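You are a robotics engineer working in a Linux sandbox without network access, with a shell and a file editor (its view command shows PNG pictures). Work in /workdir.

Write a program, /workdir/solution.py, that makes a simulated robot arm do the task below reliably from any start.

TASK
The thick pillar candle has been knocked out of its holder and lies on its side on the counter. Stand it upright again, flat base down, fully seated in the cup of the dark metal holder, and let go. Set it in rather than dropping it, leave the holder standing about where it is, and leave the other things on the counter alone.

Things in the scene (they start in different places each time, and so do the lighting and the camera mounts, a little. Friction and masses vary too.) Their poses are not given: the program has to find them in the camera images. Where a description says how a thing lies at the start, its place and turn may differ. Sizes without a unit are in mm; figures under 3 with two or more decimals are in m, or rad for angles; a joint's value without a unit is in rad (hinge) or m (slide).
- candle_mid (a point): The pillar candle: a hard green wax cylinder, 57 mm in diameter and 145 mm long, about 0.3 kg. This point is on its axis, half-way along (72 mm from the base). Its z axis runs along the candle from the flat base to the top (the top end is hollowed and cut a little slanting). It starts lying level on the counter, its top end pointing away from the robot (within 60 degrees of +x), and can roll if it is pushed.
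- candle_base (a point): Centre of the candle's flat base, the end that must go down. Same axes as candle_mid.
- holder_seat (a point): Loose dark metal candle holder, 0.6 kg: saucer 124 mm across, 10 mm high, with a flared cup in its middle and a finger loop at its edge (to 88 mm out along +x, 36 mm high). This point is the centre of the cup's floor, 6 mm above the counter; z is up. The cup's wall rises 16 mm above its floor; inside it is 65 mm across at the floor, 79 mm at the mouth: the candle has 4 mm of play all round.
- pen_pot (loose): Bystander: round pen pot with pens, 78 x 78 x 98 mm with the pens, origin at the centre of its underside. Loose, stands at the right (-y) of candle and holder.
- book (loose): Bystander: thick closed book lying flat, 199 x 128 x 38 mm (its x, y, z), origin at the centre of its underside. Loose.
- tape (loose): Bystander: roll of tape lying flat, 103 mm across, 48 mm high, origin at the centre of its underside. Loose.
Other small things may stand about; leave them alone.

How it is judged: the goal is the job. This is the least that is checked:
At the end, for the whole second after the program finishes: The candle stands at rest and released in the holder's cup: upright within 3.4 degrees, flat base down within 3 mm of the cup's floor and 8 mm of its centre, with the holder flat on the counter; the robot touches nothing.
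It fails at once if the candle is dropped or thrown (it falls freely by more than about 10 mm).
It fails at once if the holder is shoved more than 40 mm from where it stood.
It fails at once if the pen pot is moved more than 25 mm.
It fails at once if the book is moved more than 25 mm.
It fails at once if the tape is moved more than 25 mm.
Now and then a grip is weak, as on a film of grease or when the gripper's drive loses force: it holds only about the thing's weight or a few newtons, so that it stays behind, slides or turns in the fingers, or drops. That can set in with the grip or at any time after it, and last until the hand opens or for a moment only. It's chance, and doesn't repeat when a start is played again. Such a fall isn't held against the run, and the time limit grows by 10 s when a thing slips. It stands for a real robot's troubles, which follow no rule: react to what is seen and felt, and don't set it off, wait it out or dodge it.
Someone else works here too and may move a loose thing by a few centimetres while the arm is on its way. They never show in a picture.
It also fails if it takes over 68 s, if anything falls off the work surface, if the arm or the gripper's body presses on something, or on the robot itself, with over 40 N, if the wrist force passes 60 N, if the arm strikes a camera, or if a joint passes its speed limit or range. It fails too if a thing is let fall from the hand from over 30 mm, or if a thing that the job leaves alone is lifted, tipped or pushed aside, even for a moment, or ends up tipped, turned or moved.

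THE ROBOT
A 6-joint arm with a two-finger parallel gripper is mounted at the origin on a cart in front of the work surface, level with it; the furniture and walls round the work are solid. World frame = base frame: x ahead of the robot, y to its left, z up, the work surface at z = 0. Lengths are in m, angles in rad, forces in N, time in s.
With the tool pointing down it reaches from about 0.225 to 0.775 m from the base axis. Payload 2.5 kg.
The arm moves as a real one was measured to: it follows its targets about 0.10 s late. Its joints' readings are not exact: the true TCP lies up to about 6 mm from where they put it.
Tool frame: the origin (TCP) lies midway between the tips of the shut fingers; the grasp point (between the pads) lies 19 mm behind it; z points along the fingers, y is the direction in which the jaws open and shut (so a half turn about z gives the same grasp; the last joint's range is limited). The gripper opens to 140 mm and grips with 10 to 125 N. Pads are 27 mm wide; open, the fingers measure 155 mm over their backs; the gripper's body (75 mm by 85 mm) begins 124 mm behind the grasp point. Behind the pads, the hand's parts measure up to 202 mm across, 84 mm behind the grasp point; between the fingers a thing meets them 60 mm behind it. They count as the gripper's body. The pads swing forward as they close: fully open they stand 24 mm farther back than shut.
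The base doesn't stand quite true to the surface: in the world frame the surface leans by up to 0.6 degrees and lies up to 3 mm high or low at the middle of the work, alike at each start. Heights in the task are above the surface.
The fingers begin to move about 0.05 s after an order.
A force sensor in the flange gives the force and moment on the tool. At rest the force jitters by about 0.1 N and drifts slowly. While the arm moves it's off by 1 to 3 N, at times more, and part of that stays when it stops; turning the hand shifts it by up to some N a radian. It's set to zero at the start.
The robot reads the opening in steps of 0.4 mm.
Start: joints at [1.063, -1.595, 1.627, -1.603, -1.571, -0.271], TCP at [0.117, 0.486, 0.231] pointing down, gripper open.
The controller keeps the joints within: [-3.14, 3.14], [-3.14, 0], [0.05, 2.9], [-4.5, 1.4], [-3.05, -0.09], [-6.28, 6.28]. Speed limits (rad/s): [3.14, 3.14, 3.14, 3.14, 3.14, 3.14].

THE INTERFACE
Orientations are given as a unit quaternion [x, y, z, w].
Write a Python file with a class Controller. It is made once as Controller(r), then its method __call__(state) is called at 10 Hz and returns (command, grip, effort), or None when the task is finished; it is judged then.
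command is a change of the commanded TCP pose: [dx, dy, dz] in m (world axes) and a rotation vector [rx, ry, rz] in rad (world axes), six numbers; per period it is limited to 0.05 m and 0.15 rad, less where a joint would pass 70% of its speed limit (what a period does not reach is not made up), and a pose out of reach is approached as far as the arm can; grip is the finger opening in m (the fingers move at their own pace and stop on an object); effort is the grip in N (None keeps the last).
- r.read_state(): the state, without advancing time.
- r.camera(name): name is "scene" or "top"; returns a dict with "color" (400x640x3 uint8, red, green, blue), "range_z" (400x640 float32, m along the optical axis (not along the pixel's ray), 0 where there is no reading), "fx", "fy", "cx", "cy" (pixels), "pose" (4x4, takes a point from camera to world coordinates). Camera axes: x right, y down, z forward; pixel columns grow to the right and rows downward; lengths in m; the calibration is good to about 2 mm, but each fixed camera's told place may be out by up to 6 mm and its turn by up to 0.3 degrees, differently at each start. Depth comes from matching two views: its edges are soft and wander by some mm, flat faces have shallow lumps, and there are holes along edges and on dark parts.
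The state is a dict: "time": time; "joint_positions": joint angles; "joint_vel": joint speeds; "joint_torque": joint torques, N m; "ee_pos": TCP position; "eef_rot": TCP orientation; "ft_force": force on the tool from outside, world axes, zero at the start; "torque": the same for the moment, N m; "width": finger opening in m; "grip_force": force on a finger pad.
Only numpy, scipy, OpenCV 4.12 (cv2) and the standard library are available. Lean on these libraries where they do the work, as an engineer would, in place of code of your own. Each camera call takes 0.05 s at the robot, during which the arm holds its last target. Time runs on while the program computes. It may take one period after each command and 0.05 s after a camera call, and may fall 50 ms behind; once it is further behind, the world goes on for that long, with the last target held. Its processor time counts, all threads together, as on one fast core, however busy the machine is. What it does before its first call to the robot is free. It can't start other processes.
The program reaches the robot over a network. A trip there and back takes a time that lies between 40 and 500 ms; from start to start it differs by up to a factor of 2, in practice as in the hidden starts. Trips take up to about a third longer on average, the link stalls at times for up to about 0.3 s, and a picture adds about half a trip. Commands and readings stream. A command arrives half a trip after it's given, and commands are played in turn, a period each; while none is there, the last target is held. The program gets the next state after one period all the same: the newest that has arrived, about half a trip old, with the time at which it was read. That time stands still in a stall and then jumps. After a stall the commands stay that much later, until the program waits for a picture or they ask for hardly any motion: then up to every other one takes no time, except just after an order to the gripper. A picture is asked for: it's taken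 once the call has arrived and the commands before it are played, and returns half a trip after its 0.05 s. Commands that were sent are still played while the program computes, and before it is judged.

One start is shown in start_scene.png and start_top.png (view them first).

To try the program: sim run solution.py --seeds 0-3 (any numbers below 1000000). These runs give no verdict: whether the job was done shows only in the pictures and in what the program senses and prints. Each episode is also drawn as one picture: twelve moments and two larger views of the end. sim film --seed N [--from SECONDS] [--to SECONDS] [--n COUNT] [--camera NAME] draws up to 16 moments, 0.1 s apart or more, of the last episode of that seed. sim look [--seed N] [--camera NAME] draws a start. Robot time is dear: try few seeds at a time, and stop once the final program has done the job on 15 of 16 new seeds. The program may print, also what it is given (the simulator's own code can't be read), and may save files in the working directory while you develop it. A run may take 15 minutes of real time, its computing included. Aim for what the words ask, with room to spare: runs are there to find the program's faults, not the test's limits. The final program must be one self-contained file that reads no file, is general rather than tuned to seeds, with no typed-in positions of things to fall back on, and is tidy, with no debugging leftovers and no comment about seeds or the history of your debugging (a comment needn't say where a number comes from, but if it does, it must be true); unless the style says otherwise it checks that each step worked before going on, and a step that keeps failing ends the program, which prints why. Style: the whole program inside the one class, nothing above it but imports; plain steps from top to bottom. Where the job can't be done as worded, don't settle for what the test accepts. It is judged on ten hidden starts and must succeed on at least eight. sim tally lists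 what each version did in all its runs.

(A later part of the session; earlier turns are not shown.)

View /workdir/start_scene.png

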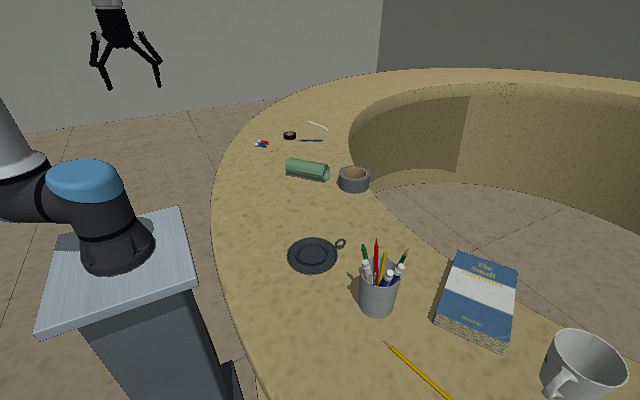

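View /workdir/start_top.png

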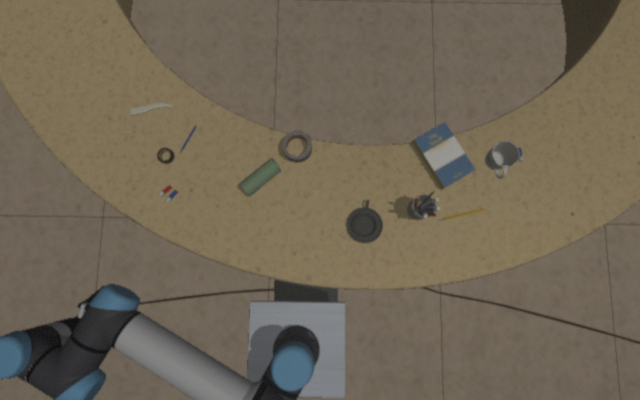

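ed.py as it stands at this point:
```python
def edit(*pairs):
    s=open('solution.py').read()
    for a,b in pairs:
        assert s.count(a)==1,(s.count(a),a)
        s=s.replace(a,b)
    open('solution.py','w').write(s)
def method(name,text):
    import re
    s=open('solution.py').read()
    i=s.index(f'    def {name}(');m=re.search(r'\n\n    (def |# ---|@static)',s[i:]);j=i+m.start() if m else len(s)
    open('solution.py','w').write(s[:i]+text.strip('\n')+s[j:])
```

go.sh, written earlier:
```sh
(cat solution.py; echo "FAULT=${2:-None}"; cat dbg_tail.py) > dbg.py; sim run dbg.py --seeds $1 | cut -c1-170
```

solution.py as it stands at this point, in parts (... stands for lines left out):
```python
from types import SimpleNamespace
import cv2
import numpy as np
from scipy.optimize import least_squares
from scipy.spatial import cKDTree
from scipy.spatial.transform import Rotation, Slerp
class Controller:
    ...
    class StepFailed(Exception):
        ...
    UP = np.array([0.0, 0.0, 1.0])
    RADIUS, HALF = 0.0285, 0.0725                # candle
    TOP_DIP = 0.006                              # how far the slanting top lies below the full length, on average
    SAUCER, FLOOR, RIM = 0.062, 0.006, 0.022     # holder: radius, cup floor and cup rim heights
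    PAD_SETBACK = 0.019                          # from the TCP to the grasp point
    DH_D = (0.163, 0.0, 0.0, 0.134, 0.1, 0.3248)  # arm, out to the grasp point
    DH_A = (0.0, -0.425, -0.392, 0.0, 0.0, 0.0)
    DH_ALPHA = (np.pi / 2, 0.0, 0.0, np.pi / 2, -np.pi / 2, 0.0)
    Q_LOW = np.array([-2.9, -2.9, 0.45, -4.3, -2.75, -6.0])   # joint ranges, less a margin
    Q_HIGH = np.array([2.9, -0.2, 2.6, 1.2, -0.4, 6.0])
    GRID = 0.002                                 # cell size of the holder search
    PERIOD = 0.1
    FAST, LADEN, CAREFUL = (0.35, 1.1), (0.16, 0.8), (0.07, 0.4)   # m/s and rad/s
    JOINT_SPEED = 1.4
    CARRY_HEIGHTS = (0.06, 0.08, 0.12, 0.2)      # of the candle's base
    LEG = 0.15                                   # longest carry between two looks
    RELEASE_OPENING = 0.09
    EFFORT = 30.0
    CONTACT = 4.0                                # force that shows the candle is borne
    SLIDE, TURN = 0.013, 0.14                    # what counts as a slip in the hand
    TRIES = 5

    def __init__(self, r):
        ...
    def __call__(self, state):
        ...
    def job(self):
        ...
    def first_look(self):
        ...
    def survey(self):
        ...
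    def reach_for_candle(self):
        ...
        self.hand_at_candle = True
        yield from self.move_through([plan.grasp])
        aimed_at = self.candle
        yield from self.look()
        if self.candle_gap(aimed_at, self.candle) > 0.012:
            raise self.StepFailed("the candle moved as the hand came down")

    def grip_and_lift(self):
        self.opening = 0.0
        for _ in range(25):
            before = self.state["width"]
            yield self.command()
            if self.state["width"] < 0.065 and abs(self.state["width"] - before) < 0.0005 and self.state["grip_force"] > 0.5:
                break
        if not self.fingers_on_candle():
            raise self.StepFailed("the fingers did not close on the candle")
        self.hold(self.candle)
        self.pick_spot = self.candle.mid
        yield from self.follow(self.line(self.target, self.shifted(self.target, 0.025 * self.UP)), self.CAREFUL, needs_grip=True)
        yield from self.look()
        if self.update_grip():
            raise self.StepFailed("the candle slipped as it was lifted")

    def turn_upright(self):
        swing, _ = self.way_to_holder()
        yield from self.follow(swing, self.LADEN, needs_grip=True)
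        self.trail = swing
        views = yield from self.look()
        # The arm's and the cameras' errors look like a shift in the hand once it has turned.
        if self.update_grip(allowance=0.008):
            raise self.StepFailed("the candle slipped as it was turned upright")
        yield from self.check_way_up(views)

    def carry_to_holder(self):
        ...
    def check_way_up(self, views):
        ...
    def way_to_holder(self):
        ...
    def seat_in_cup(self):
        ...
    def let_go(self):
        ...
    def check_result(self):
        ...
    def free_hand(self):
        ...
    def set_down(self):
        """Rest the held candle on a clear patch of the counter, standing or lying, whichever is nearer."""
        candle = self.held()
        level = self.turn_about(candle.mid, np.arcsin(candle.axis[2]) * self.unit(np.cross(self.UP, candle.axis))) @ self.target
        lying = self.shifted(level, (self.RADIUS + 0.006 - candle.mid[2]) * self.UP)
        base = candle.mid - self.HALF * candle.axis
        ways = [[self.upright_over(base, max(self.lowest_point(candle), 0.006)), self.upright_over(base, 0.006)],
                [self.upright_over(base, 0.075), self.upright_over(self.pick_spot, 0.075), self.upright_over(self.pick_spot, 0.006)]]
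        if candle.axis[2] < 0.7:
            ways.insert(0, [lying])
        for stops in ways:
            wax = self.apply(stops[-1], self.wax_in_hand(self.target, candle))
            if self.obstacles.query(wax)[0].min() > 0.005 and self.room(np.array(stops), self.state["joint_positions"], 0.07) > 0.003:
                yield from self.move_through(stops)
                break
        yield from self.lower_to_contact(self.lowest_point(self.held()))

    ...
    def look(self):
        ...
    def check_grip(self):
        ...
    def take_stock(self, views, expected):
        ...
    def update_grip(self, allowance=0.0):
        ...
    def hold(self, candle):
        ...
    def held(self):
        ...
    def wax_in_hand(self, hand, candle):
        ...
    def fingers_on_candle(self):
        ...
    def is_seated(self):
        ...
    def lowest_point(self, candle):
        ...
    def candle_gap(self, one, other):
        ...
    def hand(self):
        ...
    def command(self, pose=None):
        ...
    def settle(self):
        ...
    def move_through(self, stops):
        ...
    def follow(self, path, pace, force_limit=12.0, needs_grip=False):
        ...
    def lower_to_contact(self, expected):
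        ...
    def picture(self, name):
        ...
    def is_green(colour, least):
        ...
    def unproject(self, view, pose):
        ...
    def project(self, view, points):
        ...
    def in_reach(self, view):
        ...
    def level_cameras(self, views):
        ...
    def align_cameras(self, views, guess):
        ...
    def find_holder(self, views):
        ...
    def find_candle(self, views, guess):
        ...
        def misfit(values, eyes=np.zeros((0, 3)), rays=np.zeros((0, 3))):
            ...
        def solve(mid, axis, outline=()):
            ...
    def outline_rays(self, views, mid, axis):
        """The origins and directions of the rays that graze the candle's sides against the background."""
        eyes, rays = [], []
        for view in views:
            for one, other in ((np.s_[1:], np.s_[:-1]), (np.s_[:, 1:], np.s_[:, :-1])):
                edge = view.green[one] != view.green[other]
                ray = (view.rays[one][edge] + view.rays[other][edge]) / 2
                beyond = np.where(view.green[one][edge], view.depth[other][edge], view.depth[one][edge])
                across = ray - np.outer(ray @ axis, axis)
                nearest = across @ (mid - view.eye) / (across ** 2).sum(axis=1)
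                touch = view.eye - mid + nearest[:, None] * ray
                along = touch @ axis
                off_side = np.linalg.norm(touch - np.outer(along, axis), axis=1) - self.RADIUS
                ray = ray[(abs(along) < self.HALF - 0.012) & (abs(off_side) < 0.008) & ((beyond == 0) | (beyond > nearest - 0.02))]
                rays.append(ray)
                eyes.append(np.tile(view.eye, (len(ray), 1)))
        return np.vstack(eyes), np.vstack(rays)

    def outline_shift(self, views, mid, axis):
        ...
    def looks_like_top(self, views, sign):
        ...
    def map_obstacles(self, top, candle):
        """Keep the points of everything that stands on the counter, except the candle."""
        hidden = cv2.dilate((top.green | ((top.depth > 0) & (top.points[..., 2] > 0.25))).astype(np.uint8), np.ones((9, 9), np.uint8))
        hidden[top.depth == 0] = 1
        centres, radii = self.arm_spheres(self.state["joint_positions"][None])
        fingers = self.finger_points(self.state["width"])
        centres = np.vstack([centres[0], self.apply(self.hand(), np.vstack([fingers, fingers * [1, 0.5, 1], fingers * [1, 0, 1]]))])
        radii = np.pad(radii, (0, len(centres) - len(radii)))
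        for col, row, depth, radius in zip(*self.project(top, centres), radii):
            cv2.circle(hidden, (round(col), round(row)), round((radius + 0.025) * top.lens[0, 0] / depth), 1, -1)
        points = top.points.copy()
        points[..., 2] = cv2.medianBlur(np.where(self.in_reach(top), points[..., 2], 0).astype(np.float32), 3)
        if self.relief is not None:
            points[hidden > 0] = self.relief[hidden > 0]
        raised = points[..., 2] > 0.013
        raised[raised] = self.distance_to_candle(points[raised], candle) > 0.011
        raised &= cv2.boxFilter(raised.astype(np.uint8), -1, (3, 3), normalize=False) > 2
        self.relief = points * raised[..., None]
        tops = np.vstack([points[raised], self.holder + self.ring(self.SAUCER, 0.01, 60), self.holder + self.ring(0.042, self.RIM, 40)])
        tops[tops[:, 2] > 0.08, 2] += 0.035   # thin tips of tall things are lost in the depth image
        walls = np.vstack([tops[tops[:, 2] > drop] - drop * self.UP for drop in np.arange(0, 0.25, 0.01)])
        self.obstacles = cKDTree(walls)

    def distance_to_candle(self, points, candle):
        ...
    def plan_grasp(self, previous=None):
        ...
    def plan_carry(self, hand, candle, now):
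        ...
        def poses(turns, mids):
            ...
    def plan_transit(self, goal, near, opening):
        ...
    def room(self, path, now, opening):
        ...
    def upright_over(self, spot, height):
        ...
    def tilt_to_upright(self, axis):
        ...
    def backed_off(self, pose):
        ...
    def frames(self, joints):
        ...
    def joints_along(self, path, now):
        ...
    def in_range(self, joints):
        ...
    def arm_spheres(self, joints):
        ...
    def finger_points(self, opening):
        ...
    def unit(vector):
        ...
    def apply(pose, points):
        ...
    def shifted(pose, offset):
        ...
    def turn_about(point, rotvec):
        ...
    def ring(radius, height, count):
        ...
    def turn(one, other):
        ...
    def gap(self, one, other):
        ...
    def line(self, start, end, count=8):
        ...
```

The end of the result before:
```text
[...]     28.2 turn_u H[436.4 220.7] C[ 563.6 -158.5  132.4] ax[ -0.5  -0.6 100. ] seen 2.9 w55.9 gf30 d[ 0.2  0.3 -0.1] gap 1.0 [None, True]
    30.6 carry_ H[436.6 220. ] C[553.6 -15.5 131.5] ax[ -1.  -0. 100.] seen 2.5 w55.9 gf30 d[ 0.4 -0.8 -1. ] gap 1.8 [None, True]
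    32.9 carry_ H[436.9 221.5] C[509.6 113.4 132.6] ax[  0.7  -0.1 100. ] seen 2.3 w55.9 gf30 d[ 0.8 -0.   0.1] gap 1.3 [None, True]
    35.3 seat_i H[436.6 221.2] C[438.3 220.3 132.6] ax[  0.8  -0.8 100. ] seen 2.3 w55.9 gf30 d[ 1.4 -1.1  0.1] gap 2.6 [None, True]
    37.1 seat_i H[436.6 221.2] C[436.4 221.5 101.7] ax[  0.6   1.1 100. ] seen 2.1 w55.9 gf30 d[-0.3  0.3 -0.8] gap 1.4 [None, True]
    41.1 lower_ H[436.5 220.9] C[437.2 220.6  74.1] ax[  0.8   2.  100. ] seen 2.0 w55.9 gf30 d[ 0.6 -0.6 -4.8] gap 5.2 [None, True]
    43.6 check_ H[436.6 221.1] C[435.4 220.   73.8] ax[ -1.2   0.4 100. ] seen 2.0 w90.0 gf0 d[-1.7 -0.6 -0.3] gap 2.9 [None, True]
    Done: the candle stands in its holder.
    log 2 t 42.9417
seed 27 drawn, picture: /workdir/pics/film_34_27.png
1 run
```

```bash
cd /workdir; sh go.sh 26 "('carry_to_holder',19,25,.11)"; sed -n '/-- moving/,$p' solution.py; awk 'length>130' solution.py | wc -l
```

```text
seed 26: ran (51.65 s, 1.73 s of it while the program computed)
  peaks (forces smoothed over 0.04 s; joint_speed as a share of its limit): {'wrist_N': 6.53, 'joint_speed': 0.39}
  printed:
    0.0  H[495.  -74.6] C[544.2 116.3  28.5] ax[95.  31.1  0. ] seen 2.3 w139.9 gf0 [False, None]
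    3.7 reach_ H[494.9 -73.7] C[544.8 117.4  28.5] ax[95.3 30.2  0. ] seen 1.2 w105.1 gf0 d[0.6 1.2 0. ] gap 1.8 [False, None]
    6.5 reach_ H[494.8 -73.7] C[545.  116.7  28.5] ax[96.1 27.7  0. ] seen 1.1 w105.1 gf0 d[ 0.2 -0.7  0. ] gap 2.6 [False, None]
    8.6 grip_a H[494.8 -73.7] C[542.7 118.9  53.4] ax[95.9 28.2  3.1] seen 1.0 w55.9 gf30 d[-2.4  2.2 -0.1] gap 5.1 inhand [-2.6 -2.1  4.3] [False, None]
    12.2 turn_u H[495.  -74.6] C[539.9 120.2 133.2] ax[ 1.  -3.4 99.9] seen 1.8 w55.9 gf31 d[-2.8  1.3  0.7] gap 5.2 [None, True]
    14.1 carry_ H[495.  -74.6] C[527.3  18.2 131.5] ax[ -0.6  -2.9 100. ] seen 2.1 w55.9 gf31 d[ 0.8 -0.1 -1. ] gap 2.5 [None, True]
    INJECT 14.6333
    Try 1 failed at 14.9 s: the candle fell from the hand.
    16.8 survey H[495.1 -74.4] C[578.8  98.5  28.5] ax[  2.3 100.    0. ] seen 2.1 w90.0 gf0 d[  76.8  157.2 -104. ] gap 300.1 [None, None]
    18.9 reach_ H[495.1 -74.4] C[710.5  96.8  28.5] ax[  2.7 100.    0. ] seen 1.8 w105.1 gf0 d[131.7  -1.7   0. ] gap 132.0 [None, None]
    20.6 reach_ H[495.1 -74.3] C[688.3  98.1  28.5] ax[ 3.4 99.9  0. ] seen 1.8 w105.1 gf0 d[-22.2   1.3   0. ] gap 22.8 [None, None]
    21.7 reach_ H[495.2 -74.4] C[701.7  97.   28.5] ax[ -0.1 100.    0. ] seen 1.7 w105.1 gf0 d[13.4 -1.1  0. ] gap 16.1 [None, None]
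    22.8 reach_ H[495.2 -74.3] C[705.2  96.3  28.5] ax[ 3.5 99.9  0. ] seen 1.8 w105.1 gf0 d[ 3.5 -0.7  0. ] gap 6.1 [None, None]
    25.6 reach_ H[495.1 -74.3] C[716.5  97.5  28.5] ax[  2.4 100.    0. ] seen 1.6 w105.1 gf0 d[11.3  1.2  0. ] gap 12.1 [None, None]
    Try 2 failed at 25.6 s: the candle moved as the hand came down.
    27.6 survey H[495.2 -74.3] C[718.4  95.5  28.5] ax[ 3.2 99.9  0. ] seen 1.8 w105.1 gf0 d[ 1.9 -2.   0. ] gap 3.1 [None, None]
    28.6 reach_ H[495.2 -74.3] C[718.   96.6  28.5] ax[ 4.2 99.9  0. ] seen 1.8 w105.1 gf0 d[-0.4  1.   0. ] gap 1.5 [None, None]
    31.4 reach_ H[495.1 -74.3] C[718.4  96.3  28.5] ax[  2.4 100.    0. ] seen 1.6 w105.1 gf0 d[ 0.4 -0.3  0. ] gap 1.7 [None, None]
    33.4 grip_a H[495.1 -74.3] C[716.8  94.9  52.5] ax[ 3.5 99.9  2.8] seen 1.7 w55.6 gf30 d[-1.6 -1.4 -1. ] gap 3.6 inhand [2.1 1.2 5.2] [False, None]
    38.4 turn_u H[495.1 -74.3] C[713.7  95.3 128.9] ax[-1.4 -3.1 99.9] seen 1.6 w55.6 gf31 d[-3.1  0.4 -3.6] gap 5.7 [None, True]
    40.6 carry_ H[495.1 -74.4] C[610.8  -4.6 132.4] ax[-1.7 -2.7 99.9] seen 2.0 w55.6 gf31 d[ 0.5  0.4 -0.1] gap 2.9 [None, True]
    42.6 seat_i H[495.4 -74.2] C[494.1 -75.3 133.3] ax[ -2.    0.2 100. ] seen 2.4 w55.6 gf31 d[-1.  -0.9  0.8] gap 2.7 [None, True]
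    44.2 seat_i H[495.3 -74.1] C[495.7 -74.2 102.7] ax[ -1.6   0.4 100. ] seen 2.3 w55.6 gf31 d[ 0.2 -0.   0.2] gap 1.4 [None, True]
    47.9 lower_ H[495.2 -74.1] C[495.9 -74.3  73.1] ax[ -1.6   0.7 100. ] seen 2.2 w55.6 gf31 d[ 0.6 -0.2 -6.4] gap 6.6 [None, True]
    50.2 check_ H[495.3 -74.3] C[495.  -73.8  72.4] ax[-2.8 -1.6 99.9] seen 2.4 w90.0 gf0 d[-0.9  0.6 -0.7] gap 2.9 [None, True]
    Done: the candle stands in its holder.
    log 3 t 49.6667
seed 26 drawn, picture: /workdir/pics/film_35_26.png
1 run
    # ------------------------------------------------------------------ moving

    def command(self, pose=None):
        """The command that moves the target to the pose, or holds it."""
        old, new = self.target, self.target if pose is None else pose
        self.target = new
        tip = np.array([0, 0, self.PAD_SETBACK])
        to_world = self.to_counter[:3, :3].T
        return np.r_[to_world @ (self.apply(new, tip) - self.apply(old, tip)), to_world @ self.turn(old, new)], self.opening, self.EFFORT

    def settle(self):
        """Wait for the arm to catch up; if it never does, carry on from where it is."""
        for _ in range(15):
            yield self.command()
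            if self.gap(self.hand(), self.target) < 0.002:
                return
        if abs(self.state["joint_vel"]).max() < 0.02:
            self.target = self.hand()

    def move_through(self, stops):
        """Go carefully, in straight lines, through the poses."""
        path = np.vstack([self.line(one, other) for one, other in zip([self.target] + stops, stops)])
        yield from self.follow(path, self.CAREFUL, force_limit=7.0)

    def follow(self, path, pace, force_limit=12.0, needs_grip=False):
        """Run smoothly along the path; stop if the hand meets something or loses the candle."""
        speed, turn_speed = pace
        turns = Rotation.from_matrix(path[:, :3, :3])
        joints = self.joints_along(path, self.state["joint_positions"])
        legs = np.max([np.linalg.norm(np.diff(path[:, :3, 3], axis=0), axis=1) / speed,
                       (turns[1:] * turns[:-1].inv()).magnitude() / turn_speed,
                       np.nan_to_num(abs(np.diff(joints, axis=0)).max(axis=1)) / self.JOINT_SPEED], axis=0)
        marks = np.r_[0, np.cumsum(legs + 1e-6)]
        if marks[-1] < 0.002:
            return
        ramp = np.ones(min(5, 1 + int(marks[-1] / self.PERIOD * 2)))
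        progress = np.cumsum(np.convolve(np.ones(int(np.ceil(marks[-1] / self.PERIOD))), ramp))
        slerp = Slerp(marks, turns)
        forces = [self.state["ft_force"]]
        for mark in np.minimum(progress / progress[-1] * marks[-1], marks[-1]):
            pose = np.eye(4)
            pose[:3, :3] = slerp(mark).as_matrix()
            pose[:3, 3] = [np.interp(mark, marks, path[:, i, 3]) for i in range(3)]
            yield self.command(pose)
            self.check_grip()
            if needs_grip and self.state["grip_force"] < self.EFFORT / 3:
                raise self.StepFailed("the grip lost its force")
            forces.append(self.state["ft_force"])
            # The sensor's zero wanders as the hand turns, so only a quick change means contact.
            if np.linalg.norm(forces[-1] - np.mean(forces[-7:-1], axis=0)) > force_limit:
                yield from self.follow(self.line(self.target, self.hand(), 3), self.FAST, force_limit=np.inf)
                raise self.StepFailed("the hand met something on its way")

    def lower_to_contact(self, expected):
        """Creep down, yielding to sideways pushes, until the candle is borne or is well past the expected drop."""
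        yield from self.settle()
        yield self.command()
        unloaded = self.state["ft_force"]
        landing = self.target[2, 3] - expected
        for _ in range(int(expected / 0.0006) + 40):
            push = self.state["ft_force"] - unloaded
            sideways = np.linalg.norm(push[:2])
            step = np.zeros(3)
            if sideways > 2.0 + 0.25 * push[2]:
                step[:2] = 0.0004 * push[:2] / sideways
            elif push[2] > self.CONTACT:
                break
            if self.target[2, 3] < landing - 0.007:
                break
            stride = 0.001 if self.target[2, 3] > landing + 0.003 else 0.0005
            # The target never runs far ahead of the last reading, however late that is.
            if push[2] < self.CONTACT and self.hand()[2, 3] - self.target[2, 3] < 4 * stride:
                step[2] = -stride
            yield self.command(self.shifted(self.target, step))
        yield self.command(self.shifted(self.target, (self.hand()[2, 3] - self.target[2, 3]) * self.UP))

    # ------------------------------------------------------------------ seeing

    def picture(self, name):
        """One camera's picture as points in the counter frame, with the candle's pixels marked."""
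        shot = self.r.camera(name)
        view = SimpleNamespace(name=name, colour=shot["color"].astype(np.float32), depth=shot["range_z"])
        view.lens = np.array([[shot["fx"], 0, shot["cx"]], [0, shot["fy"], shot["cy"]], [0, 0, 1]])
        core = cv2.morphologyEx(self.is_green(cv2.blur(view.colour, (3, 3)), 0.125).astype(np.uint8), cv2.MORPH_OPEN, np.ones((3, 3)))
        view.green = (cv2.dilate(core, np.ones((5, 5))) > 0) & self.is_green(view.colour, 0.1)
        self.unproject(view, self.camera_fix[name] @ shot["pose"])
        return view

    @staticmethod
    def is_green(colour, least):
        """Wax green, by a measure that hardly changes with shade or with the warmth of the light."""
        red, green, blue = cv2.split(cv2.log(colour + 4))
        return (green - red + 0.3 * (green - blue) > least) & (green - blue > 0.08) & (green - red < 0.45)

    def unproject(self, view, pose):
        rows, cols = np.indices(view.depth.shape, dtype=np.float32)
        view.pose, view.eye = pose, pose[:3, 3]
        view.rays = cv2.transform(cv2.merge([cols, rows, np.ones_like(cols)]), pose[:3, :3] @ np.linalg.inv(view.lens))
        view.points = view.rays * view.depth[..., None] + view.eye.astype(np.float32)

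    def project(self, view, points):
        """Pixel columns, rows and depths of the points."""
        seen = (points - view.eye) @ (view.pose[:3, :3] @ view.lens.T)
        return seen[..., 0] / seen[..., 2], seen[..., 1] / seen[..., 2], seen[..., 2]

    def in_reach(self, view):
        x, y, z = cv2.split(view.points)
        return (view.depth > 0) & (x > 0.15) & (x < 0.85) & (abs(y) < 0.65) & (z > -0.03) & (z < 0.4)

    def level_cameras(self, views):
        """Fit the counter top in each view; their mean plane defines the counter frame."""
        planes = []
        for view in views:
            x, y, z = cv2.split(view.points)
            near = self.in_reach(view) & (abs(z) < 0.025) & (x > 0.28) & (abs(y) < 0.45)
            self.counter_colour[view.name] = np.median(view.colour[near], axis=0)
            points = view.points[near].astype(float)
            design = np.c_[points[:, :2], np.ones(len(points))]
            plane = np.array([0, 0, np.median(points[:, 2])])
            for band in (0.01, 0.006, 0.005):
                flat = abs(design @ plane - points[:, 2]) < band
                plane = np.linalg.lstsq(design[flat], points[flat, 2], rcond=None)[0]
            normal = self.unit(np.array([-plane[0], -plane[1], 1]))
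            planes.append((normal, points[flat].mean(axis=0)))
        normal, spot = np.mean(planes, axis=0)
        self.to_counter = self.turn_about(spot, np.cross(normal, self.UP))
        self.to_counter[2, 3] -= spot[2]
        for view, (own_normal, own_spot) in zip(views, planes):
            fix = self.to_counter @ self.turn_about(view.eye, np.cross(own_normal, normal))
            fix[2, 3] -= self.apply(fix, own_spot)[2]
            self.camera_fix[view.name] = fix
            self.unproject(view, fix @ view.pose)

    def align_cameras(self, views, guess):
        """Shift both cameras along the counter until they agree on the holder and the candle."""
        gaps, weights = [], []
        for find in (self.find_holder, lambda some: self.find_candle(some, guess)):
            top, scene = (find([view]) for view in views)
            if top and scene and np.linalg.norm(top.mid - scene.mid) < 0.025:
                gaps.append((top.mid - scene.mid)[:2])
                weights.append(min(top.seen, scene.seen, 1.0) ** 2)
        if not gaps:
            return
        gap = np.average(gaps, axis=0, weights=weights)
        for view, share in zip(views, (-0.5, 0.5)):
            shift = self.shifted(np.eye(4), [*(share * gap), 0])
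            self.camera_fix[view.name] = shift @ self.camera_fix[view.name]
            self.unproject(view, shift @ view.pose)

    def find_holder(self, views):
        """Match a dark low disc with counter around it; what is hidden counts neither way."""
        low, high = ((0.15, -0.6), (0.85, 0.6)) if self.holder is None else (self.holder - 0.14, self.holder + 0.14)
        x, y = np.mgrid[low[0]:high[0]:self.GRID, low[1]:high[1]:self.GRID]
        cells = np.dstack([x, y, np.full_like(x, 0.008)])
        votes = np.zeros(x.shape, np.float32)
        for view in views:
            counter = self.counter_colour[view.name]
            red, _, blue = cv2.split(view.colour)
            warmth = (red - blue) / (counter[0] - counter[2])
            bright = (red + blue) / (counter[0] + counter[2])
            dark = np.clip(2 - 4 * warmth / np.maximum(bright, 0.75), -1, 1)
            dark[bright > 0.85] = -1
            height = view.points[..., 2]
            dark[(height > 0.032) | (height < -0.02) | view.green] = 0
            cols, rows, _ = self.project(view, cells)
            votes += cv2.remap(dark.astype(np.float32), cols.astype(np.float32), rows.astype(np.float32), cv2.INTER_LINEAR)
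        offsets = np.arange(-38, 39) * self.GRID
        radius = np.hypot(*np.meshgrid(offsets, offsets))
        disc = np.clip((self.SAUCER - radius) / self.GRID, -1, 1) * (radius < self.SAUCER + 0.012)
        edge = disc * (radius > self.SAUCER - 0.012)
        match = cv2.filter2D(votes, -1, disc / abs(disc).sum(), borderType=cv2.BORDER_CONSTANT)
        _, seen, _, (j, i) = cv2.minMaxLoc(match)
        if seen < 0.3:
            return None
        near = np.hypot(x - x[i, j], y - y[i, j]) < 0.012
        match = cv2.filter2D(votes, -1, edge / abs(edge).sum(), borderType=cv2.BORDER_CONSTANT)[near]
        weights = np.maximum(match - 0.9 * match.max(), 0)
        return SimpleNamespace(mid=np.average(cells[near], axis=0, weights=weights) * [1, 1, 0], seen=seen)

    def find_candle(self, views, guess):
        """Fit the candle's cylinder to the green points. Its axis is made to point the guess's way."""
        clouds = []
        for view in views:
            inner = cv2.erode(view.green.astype(np.uint8), np.ones((3, 3), np.uint8)) > 0
            clouds.append(view.points[inner & self.in_reach(view) & (view.points[..., 2] > 0.004)])
        points = np.vstack(clouds).astype(float)
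        if len(points) < 60:
            return None
        points = points[np.linalg.norm(points - np.median(points, axis=0), axis=1) < 0.13]
        if len(points) < 60:
            return None
        seen = len(points) / 450
        points = points[::1 + len(points) // 600]
        centre = points.mean(axis=0)
        behind = centre + 0.02 * self.unit(centre - np.mean([view.eye for view in views], axis=0))
        starts = [(behind, np.linalg.svd(points - centre, full_matrices=False)[2][0])]
        if guess.mid is not None:
            starts.append((guess.mid, guess.axis))

        def misfit(values, eyes=np.zeros((0, 3)), rays=np.zeros((0, 3))):
            axis = self.unit(values[3:])
            normals = np.cross(rays, axis)
            grazing = abs(((eyes - values[:3]) * normals).sum(axis=1)) / np.linalg.norm(normals, axis=1) - self.RADIUS
            along = (points - values[:3]) @ axis
            side = np.linalg.norm(points - values[:3] - np.outer(along, axis), axis=1) - self.RADIUS
            return np.r_[0.25 * np.maximum(side, abs(along) - self.HALF), grazing, 0.01 * (values[3:] @ values[3:] - 1)]
< truncated lines 239-329 >
...= self.finger_points(self.state["width"])
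        centres = np.vstack([centres[0], self.apply(self.hand(), np.vstack([fingers, fingers * [1, 0.5, 1], fingers * [1, 0, 1]]))])
        radii = np.pad(radii, (0, len(centres) - len(radii)))
        for col, row, depth, radius in zip(*self.project(top, centres), radii):
            cv2.circle(hidden, (round(col), round(row)), round((radius + 0.025) * top.lens[0, 0] / depth), 1, -1)
        points = top.points.copy()
        points[..., 2] = cv2.medianBlur(np.where(self.in_reach(top), points[..., 2], 0).astype(np.float32), 3)
        if self.relief is not None:
            points[hidden > 0] = self.relief[hidden > 0]
        raised = points[..., 2] > 0.013
        raised[raised] = self.distance_to_candle(points[raised], candle) > 0.011
        raised &= cv2.boxFilter(raised.astype(np.uint8), -1, (3, 3), normalize=False) > 2
        self.relief = points * raised[..., None]
        tops = np.vstack([points[raised], self.holder + self.ring(self.SAUCER, 0.01, 60), self.holder + self.ring(0.042, self.RIM, 40)])
        tops[tops[:, 2] > 0.08, 2] += 0.035   # thin tips of tall things are lost in the depth image
        walls = np.vstack([tops[tops[:, 2] > drop] - drop * self.UP for drop in np.arange(0, 0.25, 0.01)])
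        self.obstacles = cKDTree(walls)

    def distance_to_candle(self, points, candle):
        along = (points - candle.mid) @ candle.axis
        side = np.linalg.norm(points - candle.mid - along[:, None] * candle.axis, axis=1)
        return np.maximum(side - self.RADIUS, abs(along) - self.HALF)

    # ------------------------------------------------------------------ planning

    def plan_grasp(self, previous=None):
        """The cheapest grasp with room for the fingers from which the candle can be taken to the cup."""
        candle, now = self.candle, self.state["joint_positions"]
        standing = candle.axis[2] > 0.7
        inward = self.unit(np.cross(candle.axis, np.cross(candle.mid if standing else -self.UP, candle.axis)))
        rolls = np.radians(np.arange(-180, 180, 20) if standing else [0, -15, 15, -30, 30])
        options = []
        for roll in rolls:
            across = Rotation.from_rotvec(roll * candle.axis).apply(inward)
            for slant in np.radians([35, 25, 15]):
                forward = np.cos(slant) * across - np.sin(slant) * candle.axis
                for along in (0.003, 0.023, -0.017, 0.04):
                    for side in (1, -1):
                        grasp = np.eye(4)
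                        jaws = side * np.cross(candle.axis, across)
                        grasp[:3] = np.c_[np.cross(jaws, forward), jaws, forward, candle.mid + along * candle.axis - 0.002 * across]
                        cost = 2 * abs(slant - np.radians(35)) + 25 * abs(along - 0.003) + (0 if standing else 2 * abs(roll))
                        if previous:
                            cost += min(20 * self.gap(grasp, previous.grasp), 1.0)
                        joints = self.joints_along(np.array([self.backed_off(grasp), grasp]), now)
                        if self.in_range(joints):
                            options.append((cost + 0.15 * abs(joints[0] - now).sum(), grasp, joints))
        plans = []
        for cost, grasp, joints in sorted(options, key=lambda option: option[0])[:80]:
            descent = self.line(self.backed_off(grasp), grasp, 6)
            room, opening = max((min(self.room(descent, joints[0], opening), opening / 2 - self.RADIUS), opening)
                                for opening in (0.105, 0.095, 0.085, 0.077))
            if room > 0.003:
                plans.append(SimpleNamespace(cost=cost + 150 * max(0.016 - room, 0), room=room, grasp=grasp, hover=descent[0],
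                                             joints=joints[0], opening=opening))
                if room > 0.016 and len(plans) > 5:
                    break
        for plan in sorted(plans, key=lambda plan: plan.cost)[:8]:
            lift = 0.025 * self.UP
            lifted = SimpleNamespace(mid=candle.mid + lift, axis=candle.axis)
            plan.transit = self.plan_transit(plan.hover, plan.joints, plan.opening)
            if plan.transit is not None and self.plan_carry(self.shifted(plan.grasp, lift), lifted, plan.joints):
                return plan
        raise self.StepFailed("there is no room to grasp the candle and take it to the cup")

    def plan_carry(self, hand, candle, now):
        """Turn the candle upright where it is, then take it round to the holder, as low as is clear."""
        radius, bearing = np.hypot(*candle.mid[:2]), np.arctan2(candle.mid[1], candle.mid[0])
        widen, sweep = np.hypot(*self.holder[:2]) - radius, np.arctan2(self.holder[1], self.holder[0]) - bearing
        tilt = self.tilt_to_upright(candle.axis)
        to_camera = self.unit((self.scene_eye - self.holder) * [1, 1, 0])
        parts = np.linspace(0, 1, 13)

        def poses(turns, mids):
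            path = np.tile(np.eye(4), (len(mids), 1, 1))
            path[:, :3, :3] = turns.as_matrix() @ hand[:3, :3]
            path[:, :3, 3] = mids + turns.apply(hand[:3, 3] - candle.mid)
            return path

        wax = self.wax_in_hand(hand, candle)
        tilts = Rotation.from_rotvec(np.outer(parts, tilt))
        half_height = np.array([-self.lowest_point(SimpleNamespace(mid=np.zeros(3), axis=axis)) for axis in tilts.apply(candle.axis)])
        track = (radius + parts * widen)[:, None] * np.c_[np.cos(bearing + parts * sweep), np.sin(bearing + parts * sweep)]
        for height in self.CARRY_HEIGHTS:
            lows = np.interp(parts, [0, 0.25], [self.lowest_point(candle), height])
            swing_mids = np.c_[np.tile(candle.mid[:2], (len(parts), 1)), lows + half_height]
            carry_mids = np.c_[track, np.full(len(parts), height + self.HALF)]
            options = []
            for yaw in np.radians(np.arange(-180, 181, 15)):
                swing = poses(Rotation.from_rotvec(np.outer(parts * yaw, self.UP)) * tilts, swing_mids)
                carry = poses(Rotation.from_rotvec(np.outer(yaw + parts * sweep, self.UP)) * tilts[-1], carry_mids)
                seated = self.shifted(carry[-1], (self.FLOOR - height) * self.UP)
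                path = np.vstack([swing, carry, [seated, self.backed_off(seated)]])
                joints = self.joints_along(path, now)
                if self.in_range(joints):
                    margin = np.minimum(joints - self.Q_LOW, self.Q_HIGH - joints)[len(parts):].min()
                    hides_cup = max(0.2 - seated[:3, 2] @ to_camera, 0)
                    options.append((0.5 * abs(yaw) + 2 * hides_cup + 3 * max(0.25 - margin, 0), swing, carry, path))
            for _, swing, carry, path in sorted(options, key=lambda option: option[0]):
                wax_room = self.obstacles.query(self.apply(path[3:-2], wax), distance_upper_bound=0.02)[0].min()
                if wax_room > 0.015 and self.room(path[2:], now, self.RELEASE_OPENING) > 0.012:
                    return swing, carry
        return None

    def plan_transit(self, goal, near, opening):
        """A path for the empty hand, arching over whatever is in the way; None if there is none."""
        now = self.joints_along(self.target[None], self.state["joint_positions"])[0]
        end = self.joints_along(goal[None], near)[0]
        parts = np.linspace(0, 1, 25)
        direct = self.frames(now + np.outer(parts, end - now))[-1]
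        wanted = min(0.03, self.room(direct[:1], now, opening) - 0.004, self.room(direct[-1:], end, opening) - 0.004)
        for arch in (0.0, 0.04, 0.08, 0.14, 0.2):
            path = direct.copy()
            path[:, 2, 3] += arch * np.sqrt(4 * parts * (1 - parts))
            fingers = self.apply(path, self.finger_points(opening)).reshape(-1, 3)
            to_candle = self.distance_to_candle(fingers, self.candle).reshape(len(path), -1).min(axis=1)
            if self.room(path, now, opening) > max(wanted, 0) and to_candle.min() > min(0.025, to_candle[[0, -1]].min() - 0.004):
                return path
        return None

    def room(self, path, now, opening):
        """The least clearance of the hand and arm along the path; negative if they would collide."""
        joints = self.joints_along(path, now)
        if np.isnan(joints).any():
            return -1.0
        fingers = self.apply(path, self.finger_points(opening))
        centres, radii = self.arm_spheres(joints)
        hand, arm = slice(0, 4), slice(7, None)
        apart = np.linalg.norm(centres[:, hand, None] - centres[:, None, arm], axis=3) - radii[hand, None] - radii[arm]
        if fingers[..., 2].min() < 0.004 or (centres[..., 2] - radii)[:, :7].min() < 0.02 or apart.min() < 0.015:
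            return -1.0
        return min(self.obstacles.query(fingers, distance_upper_bound=0.04)[0].min(),
                   (self.obstacles.query(centres, distance_upper_bound=0.11)[0] - radii).min(), 0.04)

    def upright_over(self, spot, height):
        """The hand pose that holds the candle upright, its base at the height over the spot."""
        candle = self.held()
        upright = self.turn_about(candle.mid, self.tilt_to_upright(candle.axis)) @ self.target
        return self.shifted(upright, np.r_[spot[:2], height + self.HALF] - candle.mid)

    def tilt_to_upright(self, axis):
        return np.cross(axis, self.UP) / np.sinc(np.arccos(np.clip(axis[2], -0.999, 1)) / np.pi)

    def backed_off(self, pose):
        return self.shifted(pose, -0.09 * pose[:3, 2] + 0.01 * self.UP)

    # ------------------------------------------------------------------ the robot's shape

    def frames(self, joints):
        """The frames of the six links for each row of joint angles; the last is the hand pose."""
        pose, frames = self.to_counter @ np.diag([-1.0, -1, 1, 1]), []
        for angle, d, a, alpha in zip(joints.T, self.DH_D, self.DH_A, self.DH_ALPHA):
            spin = np.tile(np.eye(4), (len(angle), 1, 1))
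            spin[:, :3, :3] = Rotation.from_rotvec(np.outer(angle, self.UP)).as_matrix()
            link = self.shifted(self.turn_about(np.zeros(3), [alpha, 0, 0]), [a, 0, d])
            pose = pose @ spin @ link
            frames.append(pose)
        frames[-1] = pose @ self.turn_about(np.zeros(3), -np.pi / 2 * self.UP)
        return frames

    def joints_along(self, path, now):
        """Elbow-up joint angles along a path, carried on from `now`; NaN where out of reach."""
        x, y, z, place = (np.linalg.inv(self.to_counter) @ path)[:, :3].transpose(2, 0, 1)
        upper, fore = -self.DH_A[1], -self.DH_A[2]
        wrist = place - self.DH_D[5] * z
        with np.errstate(invalid="ignore"):
            q1 = np.arctan2(wrist[:, 1], wrist[:, 0]) - np.arcsin(self.DH_D[3] / np.hypot(wrist[:, 0], wrist[:, 1]))
            out = np.c_[np.cos(q1), np.sin(q1), 0 * q1]
            side = np.c_[-np.sin(q1), np.cos(q1), 0 * q1]
            q5 = -np.arccos((z * side).sum(axis=1))
            q6 = np.arctan2(-(x * side).sum(axis=1), -(y * side).sum(axis=1))
            link = np.cross(side, z) / np.sin(q5)[:, None]
            bend = wrist - self.DH_D[4] * link
            reach, rise = (bend * out).sum(axis=1), bend[:, 2] - self.DH_D[0]
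            q3 = np.arccos((reach ** 2 + rise ** 2 - upper ** 2 - fore ** 2) / (2 * upper * fore))
            q2 = -np.arctan2(rise, reach) - np.arctan2(fore * np.sin(q3), upper + fore * np.cos(q3))
            q4 = np.arctan2(-(link * out).sum(axis=1), -link[:, 2]) - q2 - q3
            joints = np.c_[q1, q2, q3, (q4 + 1.5 * np.pi) % (2 * np.pi) - 1.5 * np.pi, q5, q6]
            joints[:, 5] = np.unwrap(np.r_[now[5], q6])[1:]
        return joints

    def in_range(self, joints):
        return bool(((joints > self.Q_LOW) & (joints < self.Q_HIGH)).all()) and abs(np.diff(joints, axis=0)).max() < 0.8

    def arm_spheres(self, joints):
        """Spheres that cover the gripper's body and the wrist (the first seven), the arm and the base."""
        shoulder, upper, fore, wrist1, wrist2, hand = self.frames(joints)
        spheres = [(hand, [0, 0, -0.14], 0.045), (hand, [0, 0, -0.185], 0.048), (hand, [0, 0, -0.24], 0.048),
                   (wrist2, [0, 0, 0], 0.065), (wrist1, [0, 0, 0], 0.065), (wrist1, [0, -0.065, 0], 0.055), (fore, [0, 0, 0], 0.06)]
        spheres += [(fore, [x, 0, 0.007], 0.05) for x in np.linspace(0.06, 0.39, 7)]
        spheres += [(upper, [x, 0, 0.138], 0.065) for x in np.linspace(0, 0.425, 7)]
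        spheres += [(shoulder, [0, y, 0], 0.085) for y in (0, -0.07, -0.14)]
        centres = np.concatenate([self.apply(frame, np.array([offset])) for frame, offset, _ in spheres], axis=1)
        return centres, np.array([radius for _, _, radius in spheres])

    def finger_points(self, opening):
        """Points on the backs of the fingers and their links, in the hand's frame."""
        back = np.array([-0.016, -0.003, 0.012, 0.03, 0.048, 0.066, 0.084, 0.104, 0.124])
        half = opening / 2
        wide = np.interp(back, [-0.016, 0.015, 0.05, 0.084, 0.124], [half + 0.008, half + 0.011, half + 0.026, 0.066 + half / 2, 0.06])
        return np.array([[x, side * y, -z] for y, z in zip(wide, back) for x in (-0.0135, 0.0135) for side in (-1, 1)])

    # ------------------------------------------------------------------ geometry

    @staticmethod
    def unit(vector):
        return vector / np.linalg.norm(vector)

    @staticmethod
    def apply(pose, points):
        """The points moved by one pose, or by each of a stack of poses."""
        if pose.ndim == 2:
            return points @ pose[:3, :3].T + pose[:3, 3]
        return points @ pose[:, :3, :3].transpose(0, 2, 1) + pose[:, None, :3, 3]

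    @staticmethod
    def shifted(pose, offset):
        moved = pose.copy()
        moved[:3, 3] += offset
        return moved

    @staticmethod
    def turn_about(point, rotvec):
        pose = np.eye(4)
        pose[:3, :3] = Rotation.from_rotvec(rotvec).as_matrix()
        pose[:3, 3] = point - pose[:3, :3] @ point
        return pose

    @staticmethod
    def ring(radius, height, count):
        angles = np.linspace(0, 2 * np.pi, count, endpoint=False)
        return np.c_[radius * np.cos(angles), radius * np.sin(angles), np.full(count, height)]

    @staticmethod
    def turn(one, other):
        """The rotation vector that takes one pose's orientation to the other's."""
        return Rotation.from_matrix(other[:3, :3] @ one[:3, :3].T).as_rotvec()

    def gap(self, one, other):
        """How far apart two poses are, a turn counting as its sweep at 0.1 m."""
        return np.linalg.norm(one[:3, 3] - other[:3, 3]) + 0.1 * np.linalg.norm(self.turn(one, other))

    def line(self, start, end, count=8):
        turn, offset = self.turn(start, end), end[:3, 3] - start[:3, 3]
        return np.array([self.shifted(self.turn_about(start[:3, 3], part * turn) @ start, part * offset)
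                         for part in np.linspace(0, 1, count)])
12
```

```bash
cd /workdir; python3 - <<'E'
from ed import *
edit(("""            before = self.state["width"]
            yield self.command()
            if self.state["width"] < 0.065 and abs(self.state["width"] - before) < 0.0005 and self.state["grip_force"] > 0.5:
""","""            before = self.state
            yield self.command()
            stopped = self.state["time"] > before["time"] and abs(self.state["width"] - before["width"]) < 0.0005
            if stopped and self.state["width"] < 0.065:
"""),
("self.EFFORT / 3","self.EFFORT / 2"),
("(self.RADIUS + 0.006 - candle.mid[2]) * self.UP","min(self.RADIUS + 0.006 - candle.mid[2], 0) * self.UP"),
("""        return np.r_[to_world @ (self.apply(new, tip) - self.apply(old, tip)), to_world @ self.turn(old, new)], self.opening, self.EFFORT
""","""        move = to_world @ (self.apply(new, tip) - self.apply(old, tip))
        return np.r_[move, to_world @ self.turn(old, new)], self.opening, self.EFFORT
"""),
("""SimpleNamespace(cost=cost + 150 * max(0.016 - room, 0), room=room, grasp=grasp, hover=descent[0],
                                             joints=joints[0], opening=opening))""","""SimpleNamespace(cost=cost + 150 * max(0.016 - room, 0), grasp=grasp, hover=descent[0],
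                                             joints=joints[0], opening=opening))"""),
("""        core = cv2.morphologyEx(self.is_green(cv2.blur(view.colour, (3, 3)), 0.125).astype(np.uint8), cv2.MORPH_OPEN, np.ones((3, 3)))
""","""        core = self.is_green(cv2.blur(view.colour, (3, 3)), 0.125).astype(np.uint8)
        core = cv2.morphologyEx(core, cv2.MORPH_OPEN, np.ones((3, 3)))
"""),
("""        tops = np.vstack([points[raised], self.holder + self.ring(self.SAUCER, 0.01, 60), self.holder + self.ring(0.042, self.RIM, 40)])
""","""        saucer_and_cup = np.vstack([self.ring(self.SAUCER, 0.01, 60), self.ring(0.042, self.RIM, 40)])
        tops = np.vstack([points[raised], self.holder + saucer_and_cup])
"""),
("""        half_height = np.array([-self.lowest_point(SimpleNamespace(mid=np.zeros(3), axis=axis)) for axis in tilts.apply(candle.axis)])
""","""        half_height = np.array([-self.lowest_point(SimpleNamespace(mid=np.zeros(3), axis=axis))
                                for axis in tilts.apply(candle.axis)])
"""),
("""        track = (radius + parts * widen)[:, None] * np.c_[np.cos(bearing + parts * sweep), np.sin(bearing + parts * sweep)]
""","""        bearings = bearing + parts * sweep
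        track = (radius + parts * widen)[:, None] * np.c_[np.cos(bearings), np.sin(bearings)]
"""),
("""        wide = np.interp(back, [-0.016, 0.015, 0.05, 0.084, 0.124], [half""","""        wide = np.interp(back, [-0.016, 0.015, 0.05, 0.084, 0.124],
                         [half"""),
("""                        grasp[:3] = np.c_[np.cross(jaws, forward), jaws, forward, candle.mid + along * candle.axis - 0.002 * across]
""","""                        grasp[:3, :3] = np.c_[np.cross(jaws, forward), jaws, forward]
                        grasp[:3, 3] = candle.mid + along * candle.axis - 0.002 * across
"""),
("""            if self.room(path, now, opening) > max(wanted, 0) and to_candle.min() > min(0.025, to_candle[[0, -1]].min() - 0.004):
""","""            misses_candle = to_candle.min() > min(0.025, to_candle[[0, -1]].min() - 0.004)
            if misses_candle and self.room(path, now, opening) > max(wanted, 0):
"""),
("""        yield from self.follow(self.line(self.target, self.shifted(self.target, 0.025 * self.UP)), self.CAREFUL, needs_grip=True)
""","""        lifted = self.shifted(self.target, self.LIFT * self.UP)
        yield from self.follow(self.line(self.target, lifted), self.CAREFUL, needs_grip=True)
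"""),
("lift = 0.025 * self.UP","lift = self.LIFT * self.UP"),
("    LEG = 0.15 ","    LIFT = 0.025                                 # first lift, to see that the grip holds\n    LEG = 0.15 "),
("""[self.upright_over(base, 0.075), self.upright_over(self.pick_spot, 0.075), self.upright_over(self.pick_spot, 0.006)]]""",
"""[self.upright_over(base, 0.075), self.upright_over(self.pick_spot, 0.075),
                 self.upright_over(self.pick_spot, 0.006)]]"""),
("""            if self.obstacles.query(wax)[0].min() > 0.005 and self.room(np.array(stops), self.state["joint_positions"], 0.07) > 0.003:
""","""            hand_room = self.room(np.array(stops), self.state["joint_positions"], 0.07)
            if self.obstacles.query(wax)[0].min() > 0.005 and hand_room > 0.003:
"""),
("""        level = self.turn_about(candle.mid, np.arcsin(candle.axis[2]) * self.unit(np.cross(self.UP, candle.axis))) @ self.target
""","""        dip = np.arcsin(candle.axis[2]) * self.unit(np.cross(self.UP, candle.axis))
        level = self.turn_about(candle.mid, dip) @ self.target
"""),
("""        hidden = cv2.dilate((top.green | ((top.depth > 0) & (top.points[..., 2] > 0.25))).astype(np.uint8), np.ones((9, 9), np.uint8))
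""","""        # Where the robot or the candle hides the counter, what was seen there earlier stands.
        overhead = (top.depth > 0) & (top.points[..., 2] > 0.25)
        hidden = cv2.dilate((top.green | overhead).astype(np.uint8), np.ones((9, 9), np.uint8))
"""),
("""        centres = np.vstack([centres[0], self.apply(self.hand(), np.vstack([fingers, fingers * [1, 0.5, 1], fingers * [1, 0, 1]]))])
""","""        whole_hand = np.vstack([fingers * [1, share, 1] for share in (1, 0.5, 0)])
        centres = np.vstack([centres[0], self.apply(self.hand(), whole_hand)])
"""),
("""                ray = ray[(abs(along) < self.HALF - 0.012) & (abs(off_side) < 0.008) & ((beyond == 0) | (beyond > nearest - 0.02))]
""","""                unhidden = (beyond == 0) | (beyond > nearest - 0.02)
                ray = ray[(abs(along) < self.HALF - 0.012) & (abs(off_side) < 0.008) & unhidden]
"""),
("    def grip_and_lift(self):\n",'    def grip_and_lift(self):\n        """Close the fingers, lift a little, and see that the candle came along."""\n'),
("    def turn_upright(self):\n",'    def turn_upright(self):\n        """Swing the candle upright over the place where it lay."""\n'),
)
E
python3 -m pyflakes solution.py 2>&1 | head; awk 'length>125{print FILENAME": "FNR}' solution.py; sim run solution.py --seeds 1000-1015
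```

```text
solution.py: 867
seed 1000: stopped at 31.49 s: the force at the wrist passed 60 N (31.49 s, 0.74 s of it while the program computed)
  peaks (forces smoothed over 0.04 s; joint_speed as a share of its limit): {'wrist_N': 60.2, 'joint_speed': 0.29}; upsets: ['candle was moved 30 mm at 3.2 s']
  printed:
    Try 1 failed at 28.7 s: the hand met something on its way.
    Try 2 failed at 29.9 s: the hand met something on its way.
    Try 3 failed at 31.4 s: the hand met something on its way.
seed 1001: ran (27.39 s, 0.7 s of it while the program computed)
  peaks (forces smoothed over 0.04 s; joint_speed as a share of its limit): {'wrist_N': 8.01, 'joint_speed': 0.3}; upsets: ['candle was moved 31 mm at 2.4 s']
  printed:
    Done: the candle stands in its holder.
seed 1002: ran (28.55 s, 0.66 s of it while the program computed)
  peaks (forces smoothed over 0.04 s; joint_speed as a share of its limit): {'wrist_N': 5.91, 'joint_speed': 0.29}
  printed:
    Done: the candle stands in its holder.
seed 1003: ran (27.07 s, 0.66 s of it while the program computed)
  peaks (forces smoothed over 0.04 s; joint_speed as a share of its limit): {'wrist_N': 7.16, 'joint_speed': 0.28}; upsets: ['candle was moved 34 mm at 2.0 s']
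  printed:
    Done: the candle stands in its holder.
seed 1004: ran (22.84 s, 0.66 s of it while the program computed)
  peaks (forces smoothed over 0.04 s; joint_speed as a share of its limit): {'wrist_N': 6.27, 'joint_speed': 0.28}; upsets: ['candle was moved 32 mm at 2.4 s']
  printed:
    Done: the candle stands in its holder.
seed 1005: ran (24.07 s, 0.44 s of it while the program computed)
  peaks (forces smoothed over 0.04 s; joint_speed as a share of its limit): {'wrist_N': 6.32, 'joint_speed': 0.3}
  printed:
    Done: the candle stands in its holder.
seed 1006: ran (35.08 s, 0.97 s of it while the program computed)
  peaks (forces smoothed over 0.04 s; joint_speed as a share of its limit): {'wrist_N': 11.49, 'joint_speed': 0.44}; upsets: ['candle was moved 27 mm at 3.6 s']
  printed:
    Done: the candle stands in its holder.
seed 1007: ran (30.21 s, 0.88 s of it while the program computed)
  peaks (forces smoothed over 0.04 s; joint_speed as a share of its limit): {'wrist_N': 9.97, 'joint_speed': 0.27}; upsets: ['candle was moved 19 mm at 3.3 s']
  printed:
    Done: the candle stands in its holder.
seed 1008: ran (28.38 s, 0.77 s of it while the program computed)
  peaks (forces smoothed over 0.04 s; joint_speed as a share of its limit): {'wrist_N': 7.53, 'joint_speed': 0.31}; upsets: ['candle was moved 19 mm at 2.9 s']
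  printed:
    Done: the candle stands in its holder.
seed 1009: ran (29.86 s, 0.79 s of it while the program computed)
  peaks (forces smoothed over 0.04 s; joint_speed as a share of its limit): {'wrist_N': 9.09, 'joint_speed': 0.35}; upsets: ['candle was moved 32 mm at 2.5 s']
  printed:
    Done: the candle stands in its holder.
seed 1010: ran (24.9 s, 0.47 s of it while the program computed)
  peaks (forces smoothed over 0.04 s; joint_speed as a share of its limit): {'wrist_N': 5.89, 'joint_speed': 0.28}
  printed:
    Done: the candle stands in its holder.
seed 1011: ran (11.6 s, 2.33 s of it while the program computed)
  peaks (forces smoothed over 0.04 s; joint_speed as a share of its limit): {'wrist_N': 2.06, 'joint_speed': 0.24}; upsets: ['candle was moved 32 mm at 4.7 s']
  printed:
    Try 1 failed at 5.9 s: there is no room to grasp the candle and take it to the cup.
    Try 2 failed at 7.0 s: there is no room to grasp the candle and take it to the cup.
    Try 3 failed at 8.0 s: there is no room to grasp the candle and take it to the cup.
    Try 4 failed at 8.9 s: there is no room to grasp the candle and take it to the cup.
    Try 5 failed at 9.8 s: there is no room to grasp the candle and take it to the cup.
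    Stopped after 5 tries: there is no room to grasp the candle and take it to the cup.
seed 1012: ran (29.51 s, 0.79 s of it while the program computed)
  peaks (forces smoothed over 0.04 s; joint_speed as a share of its limit): {'wrist_N': 6.87, 'joint_speed': 0.3}
  printed:
    Done: the candle stands in its holder.
seed 1013: ran (31.48 s, 1.08 s of it while the program computed)
  peaks (forces smoothed over 0.04 s; joint_speed as a share of its limit): {'wrist_N': 9.08, 'joint_speed': 0.33}; upsets: ['candle was moved 30 mm at 2.4 s']
  printed:
    Done: the candle stands in its holder.
seed 1014: ran (27.13 s, 0.67 s of it while the program computed)
  peaks (forces smoothed over 0.04 s; joint_speed as a share of its limit): {'wrist_N': 7.96, 'joint_speed': 0.3}
  printed:
    Done: the candle stands in its holder.
seed 1015: ran (31.12 s, 0.8 s of it while the program computed)
  peaks (forces smoothed over 0.04 s; joint_speed as a share of its limit): {'wrist_N': 8.95, 'joint_speed': 0.27}; upsets: ['candle was moved 29 mm at 3.3 s']
  printed:
    Done: the candle stands in its holder.
seed 1000 drawn, picture: /workdir/pics/film_51_1000.png
seed 1001 drawn, picture: /workdir/pics/film_51_1001.png
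seed 1002 drawn, picture: /workdir/pics/film_51_1002.png
seed 1003 drawn, picture: /workdir/pics/film_51_1003.png
seed 1004 drawn, picture: /workdir/pics/film_51_1004.png
seed 1005 drawn, picture: /workdir/pics/film_51_1005.png
seed 1006 drawn, picture: /workdir/pics/film_51_1006.png
seed 1007 drawn, picture: /workdir/pics/film_51_1007.png
seed 1008 drawn, picture: /workdir/pics/film_51_1008.png
seed 1009 drawn, picture: /workdir/pics/film_51_1009.png
seed 1010 drawn, picture: /workdir/pics/film_51_1010.png
seed 1011 drawn, picture: /workdir/pics/film_51_1011.png
seed 1012 drawn, picture: /workdir/pics/film_51_1012.png
seed 1013 drawn, picture: /workdir/pics/film_51_1013.png
seed 1014 drawn, picture: /workdir/pics/film_51_1014.png
seed 1015 drawn, picture: /workdir/pics/film_51_1015.png
16 run
```

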